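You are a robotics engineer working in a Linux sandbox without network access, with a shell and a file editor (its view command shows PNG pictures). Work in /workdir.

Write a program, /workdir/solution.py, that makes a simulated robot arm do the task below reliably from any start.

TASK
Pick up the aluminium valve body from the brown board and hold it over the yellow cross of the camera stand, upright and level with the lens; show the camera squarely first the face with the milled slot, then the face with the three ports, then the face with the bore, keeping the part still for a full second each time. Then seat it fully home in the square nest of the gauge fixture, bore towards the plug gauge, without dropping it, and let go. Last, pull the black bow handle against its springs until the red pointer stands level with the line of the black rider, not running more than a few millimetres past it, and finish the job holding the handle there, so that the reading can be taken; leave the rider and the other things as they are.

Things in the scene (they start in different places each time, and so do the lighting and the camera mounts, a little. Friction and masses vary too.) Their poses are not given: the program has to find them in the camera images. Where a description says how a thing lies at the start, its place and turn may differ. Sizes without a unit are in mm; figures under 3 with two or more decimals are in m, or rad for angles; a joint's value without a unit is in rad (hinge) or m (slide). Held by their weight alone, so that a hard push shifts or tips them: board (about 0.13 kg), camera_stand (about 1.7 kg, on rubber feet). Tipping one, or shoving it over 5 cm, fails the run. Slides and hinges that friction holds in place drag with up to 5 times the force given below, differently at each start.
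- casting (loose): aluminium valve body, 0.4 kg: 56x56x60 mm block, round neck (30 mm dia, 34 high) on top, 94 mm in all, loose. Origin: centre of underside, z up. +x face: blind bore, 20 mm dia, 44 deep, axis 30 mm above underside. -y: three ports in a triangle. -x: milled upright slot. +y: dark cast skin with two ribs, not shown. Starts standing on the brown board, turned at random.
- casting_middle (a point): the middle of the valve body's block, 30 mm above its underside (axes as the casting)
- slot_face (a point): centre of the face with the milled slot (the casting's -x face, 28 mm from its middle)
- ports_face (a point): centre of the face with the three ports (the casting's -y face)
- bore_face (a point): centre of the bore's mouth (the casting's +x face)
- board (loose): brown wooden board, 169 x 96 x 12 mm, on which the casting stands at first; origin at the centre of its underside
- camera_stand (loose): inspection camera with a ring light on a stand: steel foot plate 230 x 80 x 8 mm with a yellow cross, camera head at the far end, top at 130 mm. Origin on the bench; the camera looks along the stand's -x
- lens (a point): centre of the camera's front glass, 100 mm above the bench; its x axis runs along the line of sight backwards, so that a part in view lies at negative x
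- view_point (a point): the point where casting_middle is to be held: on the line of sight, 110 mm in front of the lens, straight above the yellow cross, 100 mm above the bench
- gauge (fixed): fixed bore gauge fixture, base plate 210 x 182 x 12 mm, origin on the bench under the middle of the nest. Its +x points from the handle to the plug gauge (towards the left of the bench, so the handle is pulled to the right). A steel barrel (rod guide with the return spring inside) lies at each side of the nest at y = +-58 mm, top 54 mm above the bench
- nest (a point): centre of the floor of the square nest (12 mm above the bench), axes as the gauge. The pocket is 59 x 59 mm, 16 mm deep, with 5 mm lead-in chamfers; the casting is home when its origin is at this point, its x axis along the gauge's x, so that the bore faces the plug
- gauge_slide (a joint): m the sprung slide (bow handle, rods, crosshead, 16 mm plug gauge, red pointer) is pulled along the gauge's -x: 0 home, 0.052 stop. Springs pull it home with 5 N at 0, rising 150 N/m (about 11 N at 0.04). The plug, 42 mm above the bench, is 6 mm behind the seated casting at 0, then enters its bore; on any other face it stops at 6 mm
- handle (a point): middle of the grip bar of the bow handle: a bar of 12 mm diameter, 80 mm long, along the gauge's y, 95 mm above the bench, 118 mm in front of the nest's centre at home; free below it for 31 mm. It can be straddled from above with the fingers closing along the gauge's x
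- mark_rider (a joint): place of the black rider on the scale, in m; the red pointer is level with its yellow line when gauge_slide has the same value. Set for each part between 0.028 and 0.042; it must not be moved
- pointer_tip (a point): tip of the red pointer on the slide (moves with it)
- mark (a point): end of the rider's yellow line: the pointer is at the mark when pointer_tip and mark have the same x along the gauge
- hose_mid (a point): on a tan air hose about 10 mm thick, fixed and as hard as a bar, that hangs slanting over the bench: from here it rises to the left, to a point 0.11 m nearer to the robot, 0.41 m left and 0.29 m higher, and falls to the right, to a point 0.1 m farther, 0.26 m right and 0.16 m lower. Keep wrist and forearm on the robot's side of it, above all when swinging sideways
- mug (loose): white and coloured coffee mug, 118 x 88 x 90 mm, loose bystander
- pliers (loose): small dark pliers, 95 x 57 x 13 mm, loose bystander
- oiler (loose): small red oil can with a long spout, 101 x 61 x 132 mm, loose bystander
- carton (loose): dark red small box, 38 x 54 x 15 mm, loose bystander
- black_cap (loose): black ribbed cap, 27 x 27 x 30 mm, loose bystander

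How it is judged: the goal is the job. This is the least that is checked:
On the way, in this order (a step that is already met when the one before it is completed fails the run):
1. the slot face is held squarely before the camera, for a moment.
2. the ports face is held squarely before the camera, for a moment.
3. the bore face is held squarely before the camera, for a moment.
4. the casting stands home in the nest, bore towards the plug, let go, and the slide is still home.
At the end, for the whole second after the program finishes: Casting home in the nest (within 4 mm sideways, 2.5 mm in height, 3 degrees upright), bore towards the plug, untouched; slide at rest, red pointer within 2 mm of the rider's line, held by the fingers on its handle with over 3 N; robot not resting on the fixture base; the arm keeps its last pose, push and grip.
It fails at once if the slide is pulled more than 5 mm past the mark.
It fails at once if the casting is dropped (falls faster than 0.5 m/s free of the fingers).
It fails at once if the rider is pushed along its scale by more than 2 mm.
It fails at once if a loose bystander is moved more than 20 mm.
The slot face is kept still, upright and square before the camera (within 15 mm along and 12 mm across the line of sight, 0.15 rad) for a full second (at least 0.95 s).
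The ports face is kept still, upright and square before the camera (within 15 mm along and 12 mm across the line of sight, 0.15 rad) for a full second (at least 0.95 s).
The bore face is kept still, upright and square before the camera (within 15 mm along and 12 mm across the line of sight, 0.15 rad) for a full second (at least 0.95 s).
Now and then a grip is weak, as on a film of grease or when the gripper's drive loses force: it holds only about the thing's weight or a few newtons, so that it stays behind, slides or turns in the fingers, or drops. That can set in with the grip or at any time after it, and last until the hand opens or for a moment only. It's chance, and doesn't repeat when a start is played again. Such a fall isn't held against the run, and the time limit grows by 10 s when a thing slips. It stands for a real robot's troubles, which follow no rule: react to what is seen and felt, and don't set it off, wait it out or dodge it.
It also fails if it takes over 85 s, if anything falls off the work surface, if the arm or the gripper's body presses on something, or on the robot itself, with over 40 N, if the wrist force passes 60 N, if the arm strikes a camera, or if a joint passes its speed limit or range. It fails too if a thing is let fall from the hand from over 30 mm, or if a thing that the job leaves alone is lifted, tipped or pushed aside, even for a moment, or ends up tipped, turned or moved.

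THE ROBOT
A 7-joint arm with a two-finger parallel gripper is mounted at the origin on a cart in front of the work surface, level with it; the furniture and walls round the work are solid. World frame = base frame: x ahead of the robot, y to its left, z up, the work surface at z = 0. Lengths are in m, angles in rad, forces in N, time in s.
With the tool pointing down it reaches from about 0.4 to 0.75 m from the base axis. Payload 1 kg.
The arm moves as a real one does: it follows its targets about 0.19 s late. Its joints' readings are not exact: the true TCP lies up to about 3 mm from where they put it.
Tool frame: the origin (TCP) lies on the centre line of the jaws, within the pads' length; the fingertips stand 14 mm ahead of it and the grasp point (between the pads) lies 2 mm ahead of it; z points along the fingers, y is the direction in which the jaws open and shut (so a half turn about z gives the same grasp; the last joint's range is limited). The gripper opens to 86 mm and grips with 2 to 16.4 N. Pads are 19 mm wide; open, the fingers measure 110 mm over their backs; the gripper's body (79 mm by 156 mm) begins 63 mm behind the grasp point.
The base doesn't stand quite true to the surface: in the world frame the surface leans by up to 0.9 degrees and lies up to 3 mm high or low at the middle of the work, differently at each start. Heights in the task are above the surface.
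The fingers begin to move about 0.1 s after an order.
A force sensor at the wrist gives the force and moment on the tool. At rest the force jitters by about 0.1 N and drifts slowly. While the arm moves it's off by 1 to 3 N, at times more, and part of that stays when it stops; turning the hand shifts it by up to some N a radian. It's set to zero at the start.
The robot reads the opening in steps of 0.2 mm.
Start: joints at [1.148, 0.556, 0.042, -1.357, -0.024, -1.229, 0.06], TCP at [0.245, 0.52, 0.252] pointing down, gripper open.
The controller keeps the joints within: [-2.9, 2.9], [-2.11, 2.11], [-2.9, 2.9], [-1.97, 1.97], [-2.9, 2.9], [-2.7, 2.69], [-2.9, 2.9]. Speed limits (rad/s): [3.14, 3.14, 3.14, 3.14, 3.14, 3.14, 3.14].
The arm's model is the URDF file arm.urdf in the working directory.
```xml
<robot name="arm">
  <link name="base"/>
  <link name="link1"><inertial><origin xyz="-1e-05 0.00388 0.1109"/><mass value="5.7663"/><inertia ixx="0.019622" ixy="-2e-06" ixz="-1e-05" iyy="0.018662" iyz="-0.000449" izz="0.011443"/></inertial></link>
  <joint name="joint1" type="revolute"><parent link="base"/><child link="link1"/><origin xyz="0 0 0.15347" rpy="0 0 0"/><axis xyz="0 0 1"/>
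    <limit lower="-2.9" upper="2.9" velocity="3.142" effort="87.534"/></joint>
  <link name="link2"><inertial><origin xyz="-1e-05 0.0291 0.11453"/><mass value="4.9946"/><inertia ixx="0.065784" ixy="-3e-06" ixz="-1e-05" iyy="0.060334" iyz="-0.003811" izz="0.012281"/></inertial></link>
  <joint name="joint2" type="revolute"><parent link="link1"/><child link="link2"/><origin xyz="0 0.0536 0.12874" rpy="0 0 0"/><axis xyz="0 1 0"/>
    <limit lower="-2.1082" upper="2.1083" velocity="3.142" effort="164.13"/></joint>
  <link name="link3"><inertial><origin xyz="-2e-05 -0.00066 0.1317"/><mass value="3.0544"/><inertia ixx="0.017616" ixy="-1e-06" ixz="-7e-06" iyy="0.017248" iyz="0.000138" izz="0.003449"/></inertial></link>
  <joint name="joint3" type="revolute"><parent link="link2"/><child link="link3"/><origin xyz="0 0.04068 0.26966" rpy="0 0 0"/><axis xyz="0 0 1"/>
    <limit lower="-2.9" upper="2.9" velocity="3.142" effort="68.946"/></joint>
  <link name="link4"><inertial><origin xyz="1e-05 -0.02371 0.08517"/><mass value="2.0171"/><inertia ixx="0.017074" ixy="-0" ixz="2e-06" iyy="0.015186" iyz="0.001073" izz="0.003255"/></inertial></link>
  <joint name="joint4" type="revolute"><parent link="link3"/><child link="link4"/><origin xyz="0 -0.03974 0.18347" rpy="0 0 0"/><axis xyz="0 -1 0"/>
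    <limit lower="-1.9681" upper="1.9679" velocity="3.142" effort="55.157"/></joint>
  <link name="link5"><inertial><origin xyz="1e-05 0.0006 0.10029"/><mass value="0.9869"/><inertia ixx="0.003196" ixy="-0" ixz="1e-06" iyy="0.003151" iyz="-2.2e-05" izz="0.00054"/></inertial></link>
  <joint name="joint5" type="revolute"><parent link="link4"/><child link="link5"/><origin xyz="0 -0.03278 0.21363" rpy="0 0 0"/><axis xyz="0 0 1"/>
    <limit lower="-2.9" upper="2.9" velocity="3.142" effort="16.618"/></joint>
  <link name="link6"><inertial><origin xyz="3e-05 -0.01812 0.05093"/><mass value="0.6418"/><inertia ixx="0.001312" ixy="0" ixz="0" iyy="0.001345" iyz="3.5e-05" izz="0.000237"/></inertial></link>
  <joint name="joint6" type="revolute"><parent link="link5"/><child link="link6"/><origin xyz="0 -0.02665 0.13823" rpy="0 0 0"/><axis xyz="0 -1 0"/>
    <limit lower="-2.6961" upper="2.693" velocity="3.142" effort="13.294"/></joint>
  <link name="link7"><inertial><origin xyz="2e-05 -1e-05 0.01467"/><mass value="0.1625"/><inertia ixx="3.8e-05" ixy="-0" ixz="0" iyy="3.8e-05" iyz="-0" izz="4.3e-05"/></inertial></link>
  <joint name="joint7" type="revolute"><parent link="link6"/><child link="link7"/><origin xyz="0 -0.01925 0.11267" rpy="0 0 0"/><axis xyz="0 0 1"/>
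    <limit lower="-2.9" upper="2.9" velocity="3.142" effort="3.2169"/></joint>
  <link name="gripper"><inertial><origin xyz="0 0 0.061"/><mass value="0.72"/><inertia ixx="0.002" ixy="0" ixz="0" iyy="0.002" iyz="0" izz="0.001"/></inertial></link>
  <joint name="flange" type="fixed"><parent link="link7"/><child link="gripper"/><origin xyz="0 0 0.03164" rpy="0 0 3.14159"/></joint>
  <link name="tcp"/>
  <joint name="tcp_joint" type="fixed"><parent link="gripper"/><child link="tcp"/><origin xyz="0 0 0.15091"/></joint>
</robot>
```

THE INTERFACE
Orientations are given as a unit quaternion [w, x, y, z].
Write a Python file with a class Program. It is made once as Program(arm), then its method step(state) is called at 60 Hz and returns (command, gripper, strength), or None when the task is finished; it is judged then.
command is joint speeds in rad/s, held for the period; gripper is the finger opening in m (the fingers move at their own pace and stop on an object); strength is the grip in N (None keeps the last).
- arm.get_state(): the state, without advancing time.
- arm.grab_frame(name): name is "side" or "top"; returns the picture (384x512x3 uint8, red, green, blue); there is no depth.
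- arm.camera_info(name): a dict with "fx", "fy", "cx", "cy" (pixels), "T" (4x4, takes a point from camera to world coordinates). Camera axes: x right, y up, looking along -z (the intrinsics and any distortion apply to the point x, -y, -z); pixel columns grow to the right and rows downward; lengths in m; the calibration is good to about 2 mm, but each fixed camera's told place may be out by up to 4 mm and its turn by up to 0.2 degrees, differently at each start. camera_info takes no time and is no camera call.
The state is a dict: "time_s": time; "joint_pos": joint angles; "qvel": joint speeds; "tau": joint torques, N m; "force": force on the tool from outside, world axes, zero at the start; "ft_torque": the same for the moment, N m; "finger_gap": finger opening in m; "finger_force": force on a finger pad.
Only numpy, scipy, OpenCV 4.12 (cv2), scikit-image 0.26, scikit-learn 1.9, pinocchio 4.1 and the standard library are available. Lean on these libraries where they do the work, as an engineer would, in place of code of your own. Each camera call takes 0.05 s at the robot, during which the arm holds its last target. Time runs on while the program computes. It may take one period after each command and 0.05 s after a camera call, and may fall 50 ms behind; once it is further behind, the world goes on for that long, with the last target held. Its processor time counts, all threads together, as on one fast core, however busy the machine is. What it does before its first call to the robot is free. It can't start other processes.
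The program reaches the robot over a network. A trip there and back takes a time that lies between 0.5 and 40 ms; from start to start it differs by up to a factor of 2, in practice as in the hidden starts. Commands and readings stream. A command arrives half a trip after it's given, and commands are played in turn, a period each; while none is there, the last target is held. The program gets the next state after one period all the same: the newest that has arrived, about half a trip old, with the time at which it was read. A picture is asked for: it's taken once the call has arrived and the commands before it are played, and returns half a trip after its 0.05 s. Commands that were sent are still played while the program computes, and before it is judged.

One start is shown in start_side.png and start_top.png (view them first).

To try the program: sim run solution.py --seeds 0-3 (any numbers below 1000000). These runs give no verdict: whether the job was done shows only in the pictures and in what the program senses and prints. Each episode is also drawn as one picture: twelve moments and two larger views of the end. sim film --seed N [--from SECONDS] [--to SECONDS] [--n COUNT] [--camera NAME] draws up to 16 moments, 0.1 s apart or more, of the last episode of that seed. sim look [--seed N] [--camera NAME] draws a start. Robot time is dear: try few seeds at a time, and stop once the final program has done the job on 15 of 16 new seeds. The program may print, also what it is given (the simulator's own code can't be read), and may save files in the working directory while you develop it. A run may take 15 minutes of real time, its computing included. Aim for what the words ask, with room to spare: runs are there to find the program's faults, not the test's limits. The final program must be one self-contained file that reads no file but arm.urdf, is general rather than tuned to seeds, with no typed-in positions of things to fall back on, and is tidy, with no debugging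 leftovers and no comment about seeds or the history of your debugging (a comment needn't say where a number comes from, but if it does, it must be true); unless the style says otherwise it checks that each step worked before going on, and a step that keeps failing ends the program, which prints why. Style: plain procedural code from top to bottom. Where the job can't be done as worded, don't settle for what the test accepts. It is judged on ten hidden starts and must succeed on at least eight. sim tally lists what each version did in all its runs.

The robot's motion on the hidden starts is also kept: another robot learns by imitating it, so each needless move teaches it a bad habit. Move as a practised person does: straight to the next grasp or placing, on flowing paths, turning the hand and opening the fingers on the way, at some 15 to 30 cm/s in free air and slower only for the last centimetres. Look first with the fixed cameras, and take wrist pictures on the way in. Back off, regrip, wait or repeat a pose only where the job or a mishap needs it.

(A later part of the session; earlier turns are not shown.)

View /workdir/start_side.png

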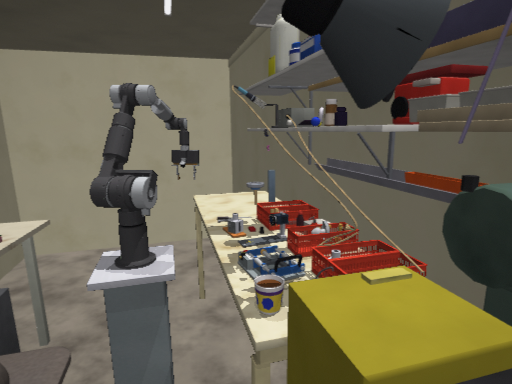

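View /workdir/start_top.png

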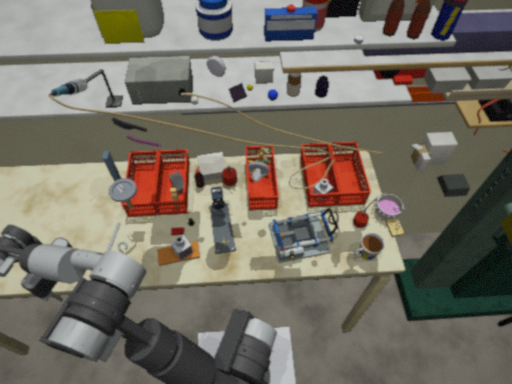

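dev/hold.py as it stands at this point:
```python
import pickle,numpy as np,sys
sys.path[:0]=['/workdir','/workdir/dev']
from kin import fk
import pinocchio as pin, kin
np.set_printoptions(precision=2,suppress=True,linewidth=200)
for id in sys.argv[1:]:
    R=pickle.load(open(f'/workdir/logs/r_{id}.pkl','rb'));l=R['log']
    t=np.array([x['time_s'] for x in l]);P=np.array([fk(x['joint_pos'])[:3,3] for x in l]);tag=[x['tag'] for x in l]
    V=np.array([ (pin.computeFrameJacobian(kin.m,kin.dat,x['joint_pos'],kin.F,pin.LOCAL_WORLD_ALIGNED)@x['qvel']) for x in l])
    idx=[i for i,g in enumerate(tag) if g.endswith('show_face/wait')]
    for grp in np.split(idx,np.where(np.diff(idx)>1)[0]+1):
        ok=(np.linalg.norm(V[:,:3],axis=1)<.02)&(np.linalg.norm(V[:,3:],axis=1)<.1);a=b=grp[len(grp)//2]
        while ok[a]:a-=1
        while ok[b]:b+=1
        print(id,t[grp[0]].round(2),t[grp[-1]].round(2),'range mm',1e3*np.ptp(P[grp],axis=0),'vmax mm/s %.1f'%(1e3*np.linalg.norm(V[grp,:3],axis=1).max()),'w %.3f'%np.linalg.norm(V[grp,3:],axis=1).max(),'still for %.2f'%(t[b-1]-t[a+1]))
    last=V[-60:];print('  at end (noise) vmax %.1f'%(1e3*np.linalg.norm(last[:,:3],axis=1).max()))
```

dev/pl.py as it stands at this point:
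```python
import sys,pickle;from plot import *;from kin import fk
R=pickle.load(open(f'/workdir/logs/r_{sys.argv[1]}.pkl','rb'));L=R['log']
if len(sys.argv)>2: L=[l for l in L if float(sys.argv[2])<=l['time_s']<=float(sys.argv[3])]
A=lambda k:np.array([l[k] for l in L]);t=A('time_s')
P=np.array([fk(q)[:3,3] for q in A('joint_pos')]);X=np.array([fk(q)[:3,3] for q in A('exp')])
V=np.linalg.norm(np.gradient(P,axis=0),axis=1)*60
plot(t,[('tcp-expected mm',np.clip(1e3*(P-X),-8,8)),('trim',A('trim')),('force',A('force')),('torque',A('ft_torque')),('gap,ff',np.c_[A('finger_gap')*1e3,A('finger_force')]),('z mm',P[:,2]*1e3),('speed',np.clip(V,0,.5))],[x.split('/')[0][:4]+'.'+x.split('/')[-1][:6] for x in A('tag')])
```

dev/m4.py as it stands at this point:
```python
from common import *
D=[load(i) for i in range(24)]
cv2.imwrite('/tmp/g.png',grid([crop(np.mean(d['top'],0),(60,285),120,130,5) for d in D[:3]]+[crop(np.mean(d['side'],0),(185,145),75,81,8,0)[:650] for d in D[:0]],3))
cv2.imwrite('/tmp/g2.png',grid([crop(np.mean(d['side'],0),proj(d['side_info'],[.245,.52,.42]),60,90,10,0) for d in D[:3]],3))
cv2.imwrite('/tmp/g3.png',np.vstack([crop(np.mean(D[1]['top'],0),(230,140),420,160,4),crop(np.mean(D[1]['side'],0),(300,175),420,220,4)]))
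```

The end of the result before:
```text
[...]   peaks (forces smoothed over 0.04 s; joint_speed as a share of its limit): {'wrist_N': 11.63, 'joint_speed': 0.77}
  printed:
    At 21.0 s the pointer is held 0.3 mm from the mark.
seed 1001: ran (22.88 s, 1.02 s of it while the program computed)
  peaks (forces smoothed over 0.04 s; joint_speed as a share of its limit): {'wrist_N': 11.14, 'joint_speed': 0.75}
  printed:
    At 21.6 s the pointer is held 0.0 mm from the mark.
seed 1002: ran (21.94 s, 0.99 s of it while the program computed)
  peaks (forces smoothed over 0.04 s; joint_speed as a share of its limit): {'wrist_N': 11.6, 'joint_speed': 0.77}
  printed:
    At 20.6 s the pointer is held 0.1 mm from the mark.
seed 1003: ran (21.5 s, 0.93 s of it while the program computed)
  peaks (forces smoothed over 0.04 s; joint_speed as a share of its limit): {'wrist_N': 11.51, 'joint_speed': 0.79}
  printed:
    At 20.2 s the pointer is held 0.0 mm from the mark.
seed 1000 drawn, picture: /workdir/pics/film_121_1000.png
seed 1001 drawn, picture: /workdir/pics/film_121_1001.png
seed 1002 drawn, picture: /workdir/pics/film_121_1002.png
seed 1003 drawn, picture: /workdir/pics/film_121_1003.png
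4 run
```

```bash
cd /workdir && export OMP_NUM_THREADS=1 OPENBLAS_NUM_THREADS=1 && cat > dev/ends.py <<'E'
import sys,glob,cv2,numpy as np
o=[]
for s in sys.argv[1:]:
    f=max(glob.glob(f'/workdir/pics/film_*_{s}.png'),key=lambda x:int(x.split('_')[-2]));im=cv2.imread(f)
    x=cv2.resize(im[855:995,170:440],None,fx=3.5,fy=3.5,interpolation=cv2.INTER_CUBIC);cv2.putText(x,s,(5,25),0,.9,(0,0,255),2);o.append(x)
cv2.imwrite('/tmp/g.png',np.vstack([np.hstack(o[k:k+2]) for k in range(0,len(o),2)]))
E
python dev/ends.py 1000 1001 1002 1003; sim film --seed 1001 --from 3 --to 21 --n 16 --camera side
```

View /tmp/g.png

```text
picture: /workdir/pics/part_0_1001.png
```

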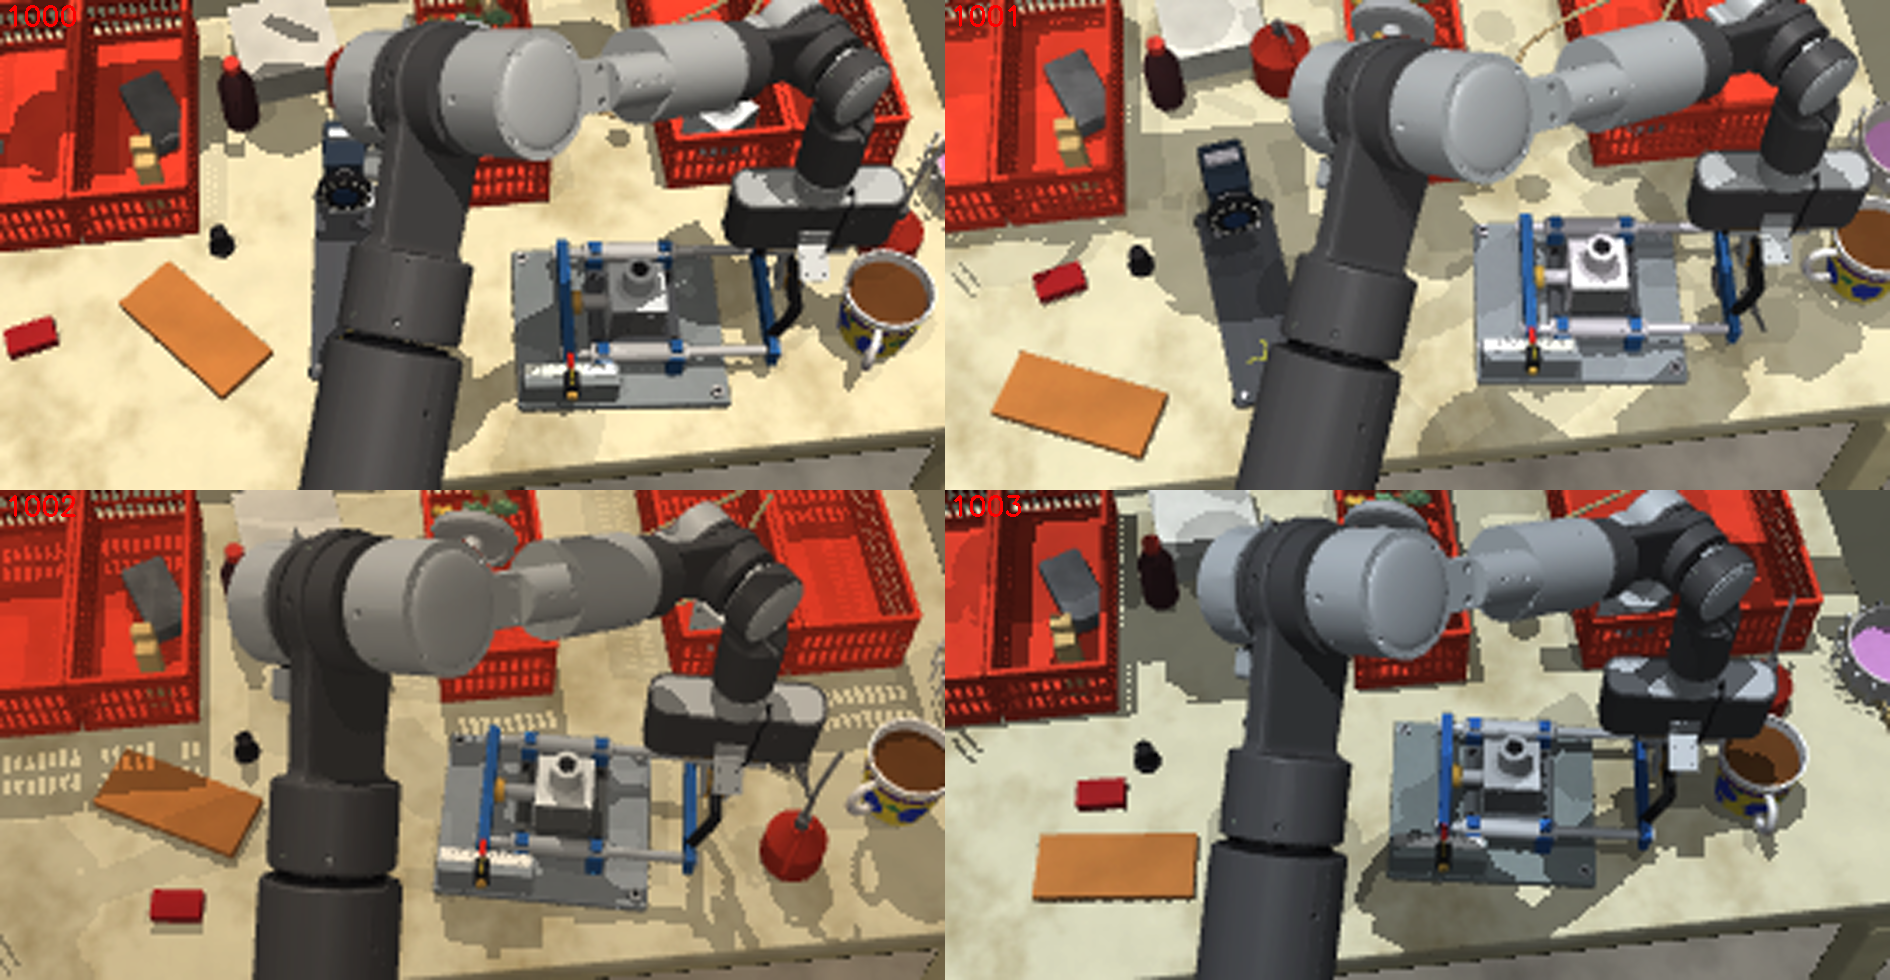

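```bash
cd /workdir && export OMP_NUM_THREADS=1 OPENBLAS_NUM_THREADS=1 && sim run solution.py --seeds 1004-1007 | grep -v drawn && sim run solution.py --seeds 1008-1011 | grep -v drawn && python dev/ends.py 1004 1005 1006 1007 1008 1009 1010 1011
```

View /tmp/g.png

```text
seed 1004: ran (26.57 s, 1.33 s of it while the program computed)
  peaks (forces smoothed over 0.04 s; joint_speed as a share of its limit): {'wrist_N': 11.97, 'joint_speed': 0.82}
  printed:
    At 4.7 s the grip gave way; looking for the casting.
    At 25.3 s the pointer is held 0.0 mm from the mark.
seed 1005: ran (22.2 s, 1.09 s of it while the program computed)
  peaks (forces smoothed over 0.04 s; joint_speed as a share of its limit): {'wrist_N': 11.44, 'joint_speed': 0.81}
  printed:
    At 20.9 s the pointer is held 0.2 mm from the mark.
seed 1006: ran (21.51 s, 1.02 s of it while the program computed)
  peaks (forces smoothed over 0.04 s; joint_speed as a share of its limit): {'wrist_N': 10.64, 'joint_speed': 0.7}
  printed:
    At 20.2 s the pointer is held 0.1 mm from the mark.
seed 1007: ran (27.04 s, 1.12 s of it while the program computed)
  peaks (forces smoothed over 0.04 s; joint_speed as a share of its limit): {'wrist_N': 12.31, 'joint_speed': 0.75}
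  printed:
    At 6.2 s the casting sits badly in the fingers; standing it down to grip it anew.
    At 25.7 s the pointer is held 0.0 mm from the mark.
4 run
seed 1008: ran (27.13 s, 1.43 s of it while the program computed)
  peaks (forces smoothed over 0.04 s; joint_speed as a share of its limit): {'wrist_N': 10.92, 'joint_speed': 0.82}
  printed:
    At 4.6 s the grip gave way; looking for the casting.
    At 25.8 s the pointer is held 0.1 mm from the mark.
seed 1009: ran (23.56 s, 1.12 s of it while the program computed)
  peaks (forces smoothed over 0.04 s; joint_speed as a share of its limit): {'wrist_N': 16.12, 'joint_speed': 0.71}
  printed:
    At 22.3 s the pointer is held 0.0 mm from the mark.
seed 1010: ran (21.54 s, 1.16 s of it while the program computed)
  peaks (forces smoothed over 0.04 s; joint_speed as a share of its limit): {'wrist_N': 12.09, 'joint_speed': 0.81}
  printed:
    At 20.2 s the pointer is held 0.2 mm from the mark.
seed 1011: ran (26.69 s, 1.28 s of it while the program computed)
  peaks (forces smoothed over 0.04 s; joint_speed as a share of its limit): {'wrist_N': 11.79, 'joint_speed': 0.82}
  printed:
    At 4.9 s the grip gave way; looking for the casting.
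    At 25.4 s the pointer is held 0.0 mm from the mark.
4 run
```

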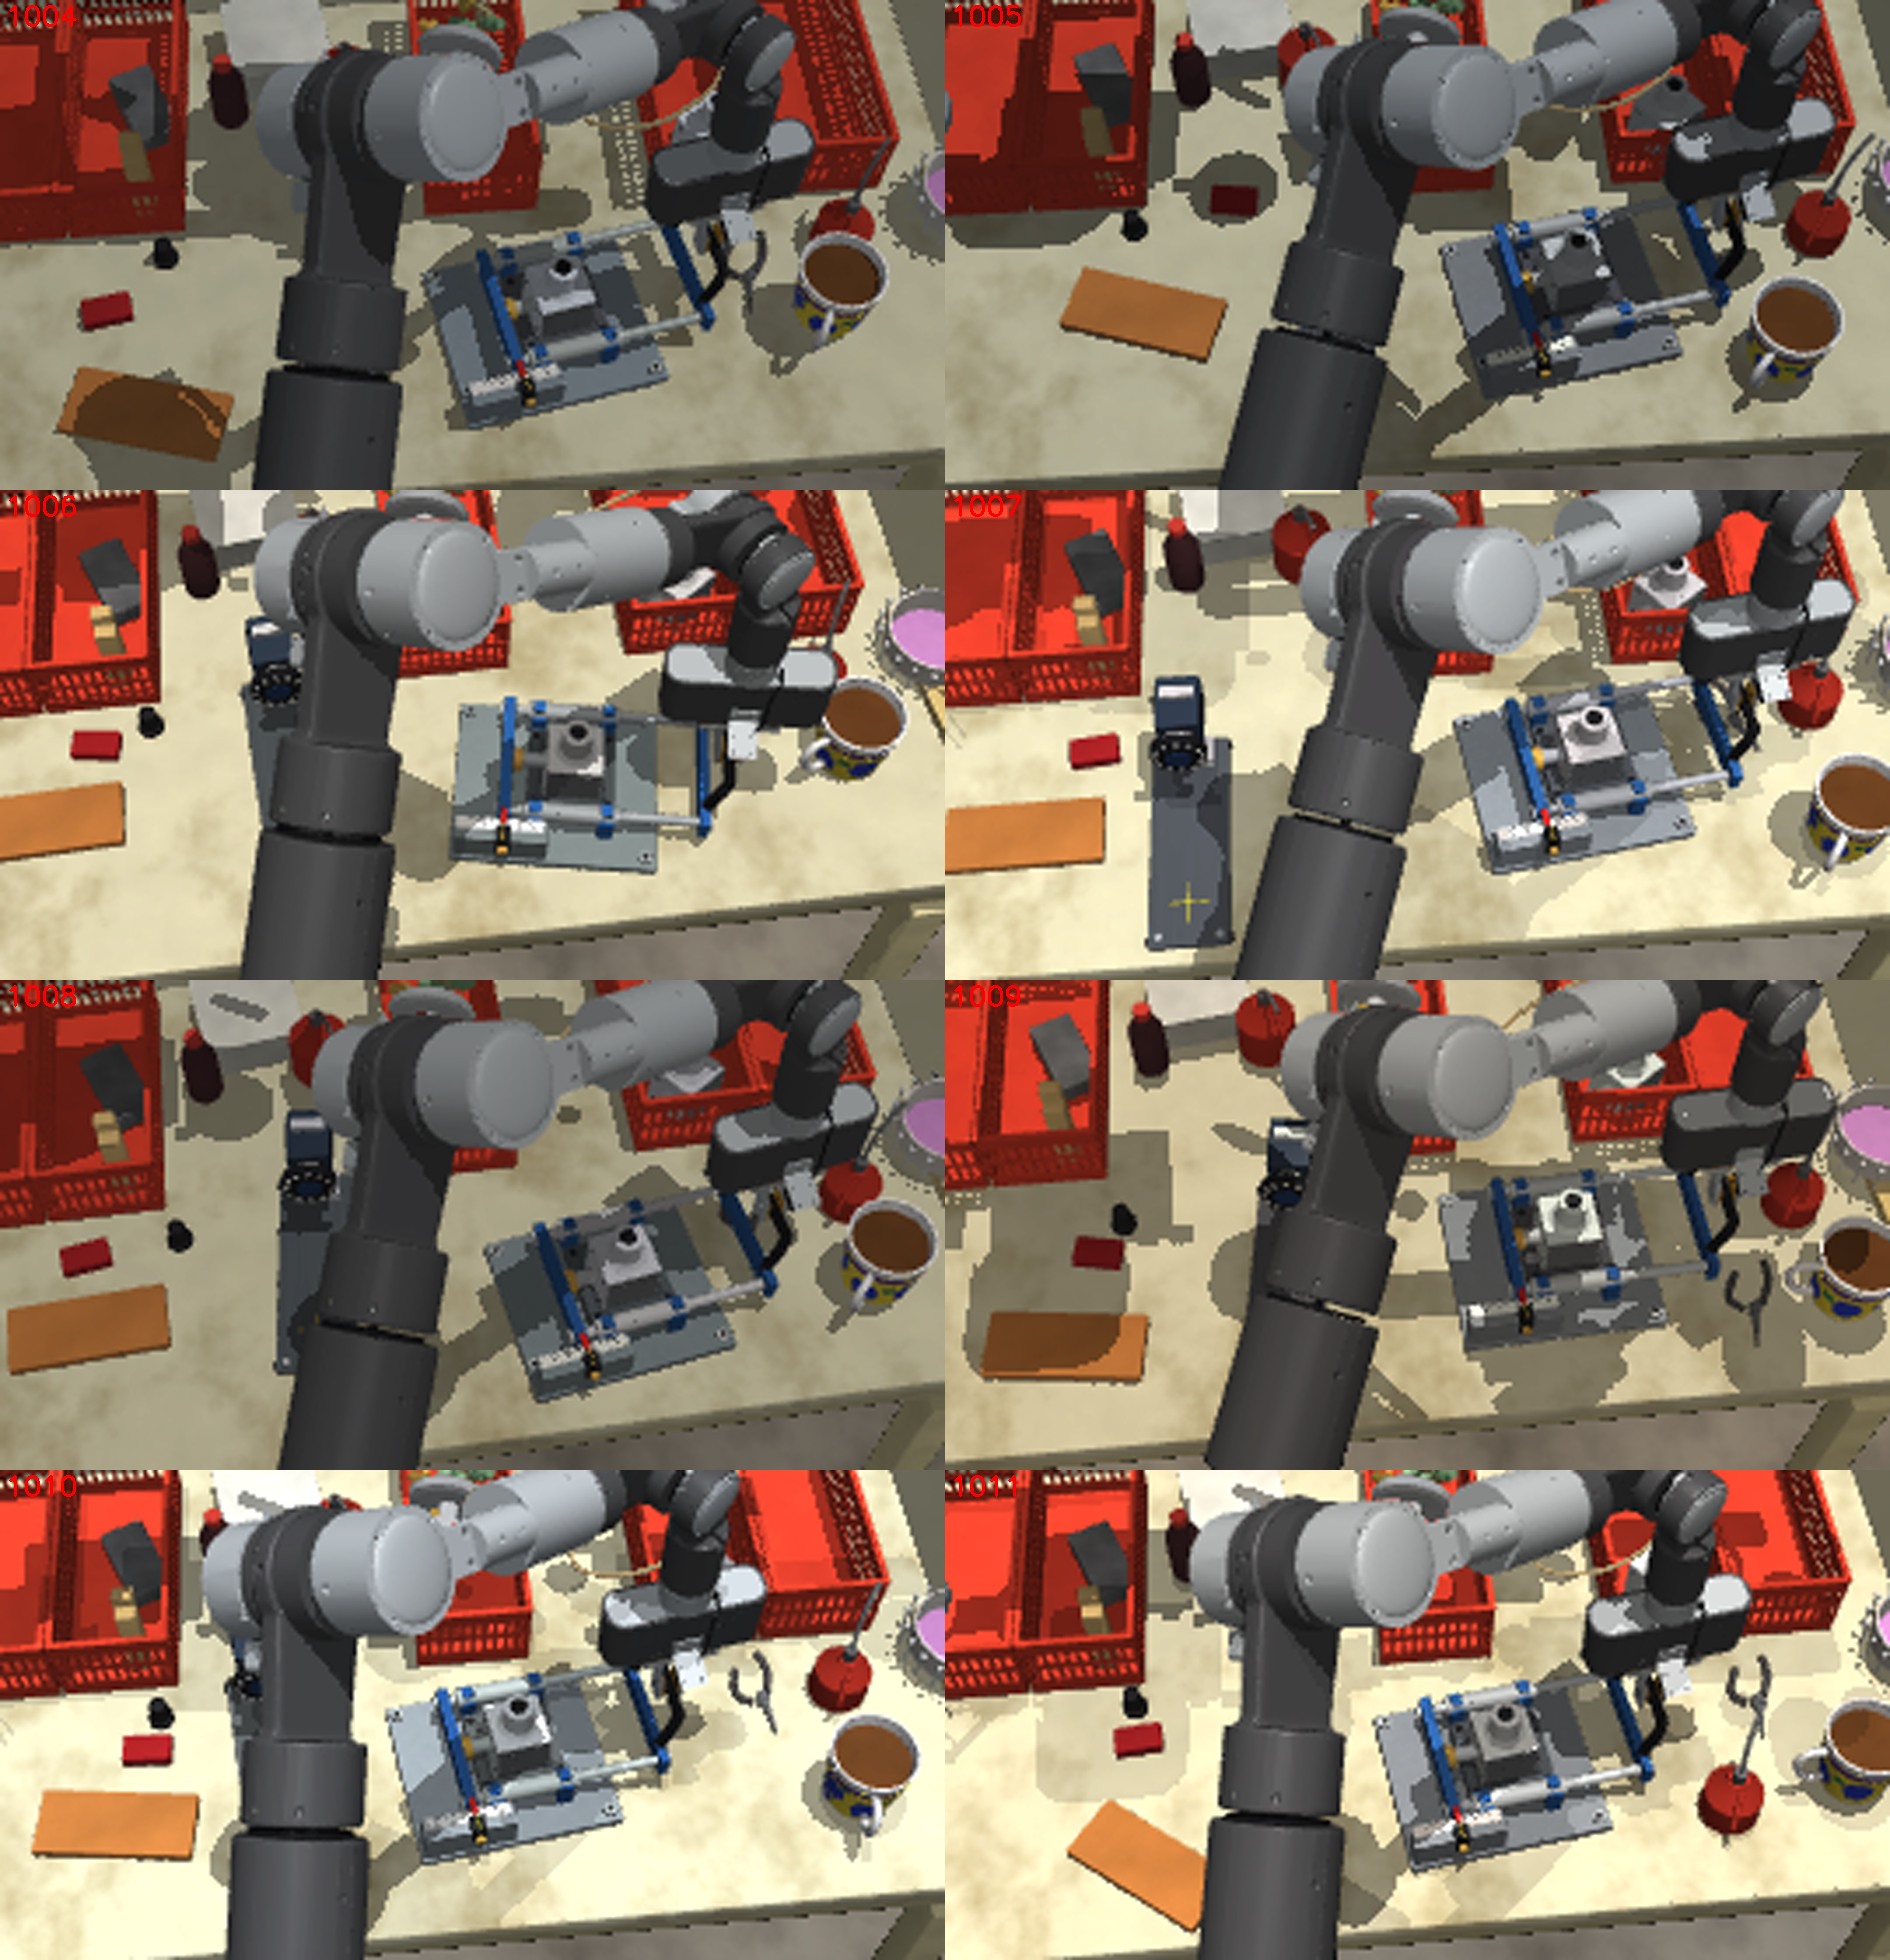

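```bash
cd /workdir && export OMP_NUM_THREADS=1 OPENBLAS_NUM_THREADS=1 && sim film --seed 1008 --from 3.7 --to 5.2 --n 8 --camera side && sim tally | tail -2 && for s in 1004 1007 1008 1011; do sim run dev/wrap.py --seeds $s | grep -v -e drawn -e peaks -e printed & done; wait; ls -t pics | head -8
```

```text
picture: /workdir/pics/part_1_1008.png
version 12, dev/fault.py: 10 runs, on seeds 34-38,40-42; peak wrist force 21 N, highest fall 44 mm, largest shift of a thing to be left alone 17 mm
version 13, solution.py as it stands: 12 runs, on seeds 1000-1011; peak wrist force 16 N, highest fall 0 mm, largest shift of a thing to be left alone 0 mm
seed 1008: ran (23.61 s, 1.2 s of it while the program computed)
    log 4501702242
    At 20.9 s the pointer is held 0.0 mm from the mark.
    END t=20.9 drift [-0.0421  0.0242 -0.0249] mark 34.1 slide,rider [34.8429 35.0713] gap 0.011596 16.40099823474884
1 run
seed 1004: ran (25.11 s, 1.3 s of it while the program computed)
    log 4501820146
    At 7.2 s the casting has slid in the fingers; showing the slot face again.
    At 22.4 s the pointer is held 0.0 mm from the mark.
    END t=22.4 drift [ 0.0284 -0.012   0.0109] mark 38.7 slide,rider [39.8562 39.3807] gap 0.011596 16.401950865983963
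1 run
seed 1011: ran (23.24 s, 1.13 s of it while the program computed)
    log 4501702245
    At 20.5 s the pointer is held 0.4 mm from the mark.
    END t=20.5 drift [0.0202 0.0097 0.0282] mark 32.2 slide,rider [32.618  32.5291] gap 0.011596 16.399513632059097
1 run
seed 1007: ran (24.34 s, 1.19 s of it while the program computed)
    log 4501795675
    At 21.6 s the pointer is held 0.0 mm from the mark.
    END t=21.6 drift [-0.0198 -0.0198 -0.0076] mark 35.8 slide,rider [36.2763 35.9937] gap 0.011596 16.402700543403625
1 run
film_131_1007.png
film_132_1011.png
film_130_1004.png
film_133_1008.png
part_1_1008.png
film_129_1011.png
film_129_1010.png
film_129_1009.png
```

View /workdir/pics/part_1_1008.png

```bash
cd /workdir && export OMP_NUM_THREADS=1 OPENBLAS_NUM_THREADS=1 && python dev/hold.py 4501702242 4501820146 4501702245 4501795675; python dev/d8.py 4501820146 | tail -4; cd dev; python pl.py 4501820146 3 12
```

View /tmp/p.png

View /tmp/g.png

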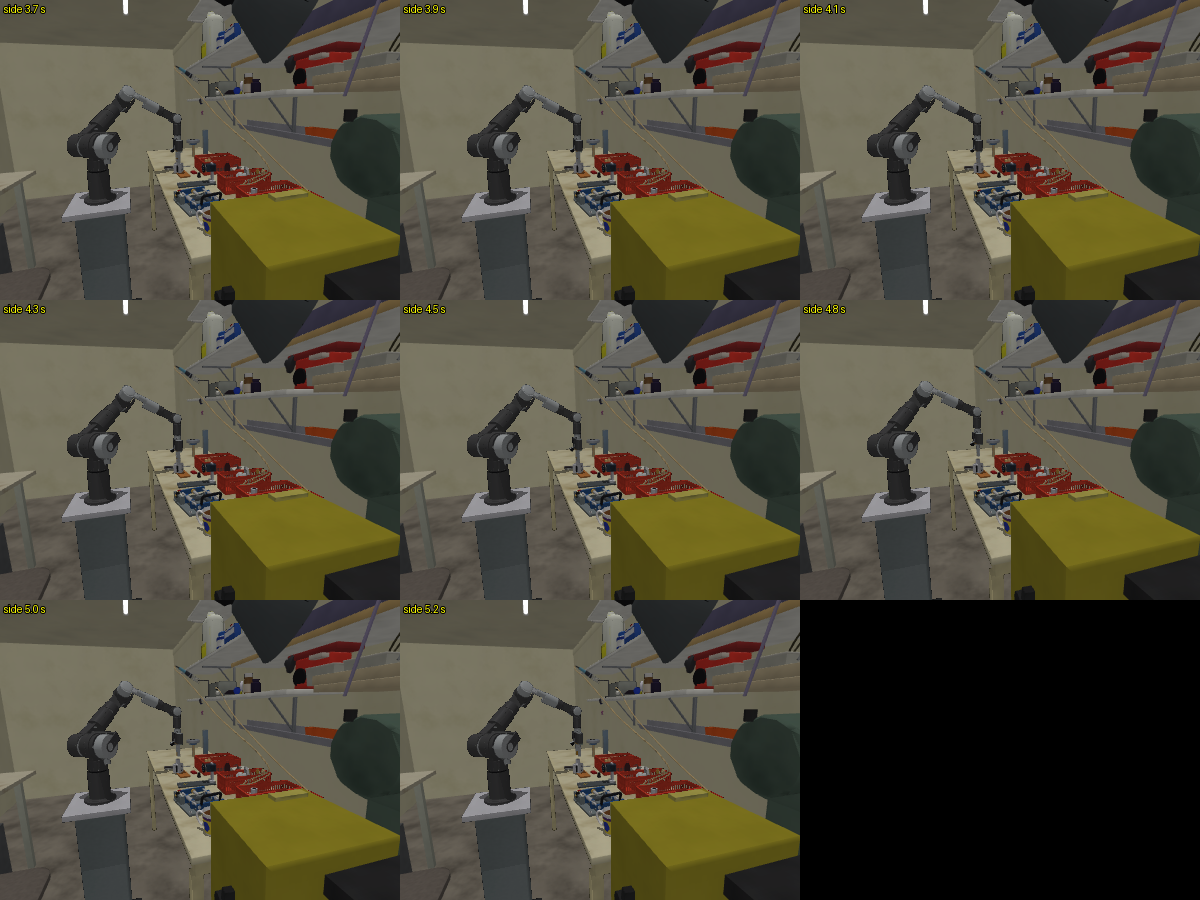

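```text
4501702242 6.29 7.26 range mm [1.02 0.95 1.87] vmax mm/s 10.4 w 0.027 still for 1.38
4501702242 9.0 9.93 range mm [1.09 0.57 1.81] vmax mm/s 13.3 w 0.032 still for 1.13
4501702242 11.64 12.61 range mm [1.06 0.51 1.54] vmax mm/s 9.1 w 0.021 still for 1.18
  at end (noise) vmax 1.7
4501820146 6.16 7.11 range mm [0.36 0.63 0.86] vmax mm/s 6.9 w 0.009 still for 3.27
4501820146 8.02 8.98 range mm [0.3  0.59 0.47] vmax mm/s 5.3 w 0.022 still for 3.27
4501820146 10.72 11.64 range mm [0.83 0.83 1.16] vmax mm/s 7.9 w 0.021 still for 1.12
4501820146 13.36 14.32 range mm [0.57 3.01 0.38] vmax mm/s 16.0 w 0.029 still for 1.18
  at end (noise) vmax 2.0
4501702245 6.18 7.12 range mm [0.55 0.68 0.89] vmax mm/s 6.9 w 0.008 still for 1.38
4501702245 8.86 9.81 range mm [0.55 1.24 1.16] vmax mm/s 13.9 w 0.033 still for 1.38
4501702245 11.52 12.48 range mm [0.66 1.37 0.98] vmax mm/s 10.7 w 0.029 still for 1.17
  at end (noise) vmax 2.0
4501795675 6.2 7.17 range mm [1.3  1.05 2.37] vmax mm/s 10.2 w 0.022 still for 1.40
4501795675 8.89 9.84 range mm [0.83 0.49 0.38] vmax mm/s 7.1 w 0.022 still for 1.36
4501795675 11.57 12.52 range mm [0.89 0.74 0.66] vmax mm/s 8.9 w 0.026 still for 1.20
  at end (noise) vmax 2.2
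gauge [array([-0.03,  0.14]), array([0.12, 0.02])] [ 505.32 -167.07   -4.67] 4.609268529096628
stand [array([ 0.02, -0.16]), array([-0.2, -0. ])] [490.84  51.9   -2.66] 5.405803074229867
casting [array([-0.  ,  0.11]), array([ 0.15, -0.04])] [418.29 260.21  41.26] 5.182521942322156
gripped at [415.85 258.2   95.66] -0.005964133397366567
```

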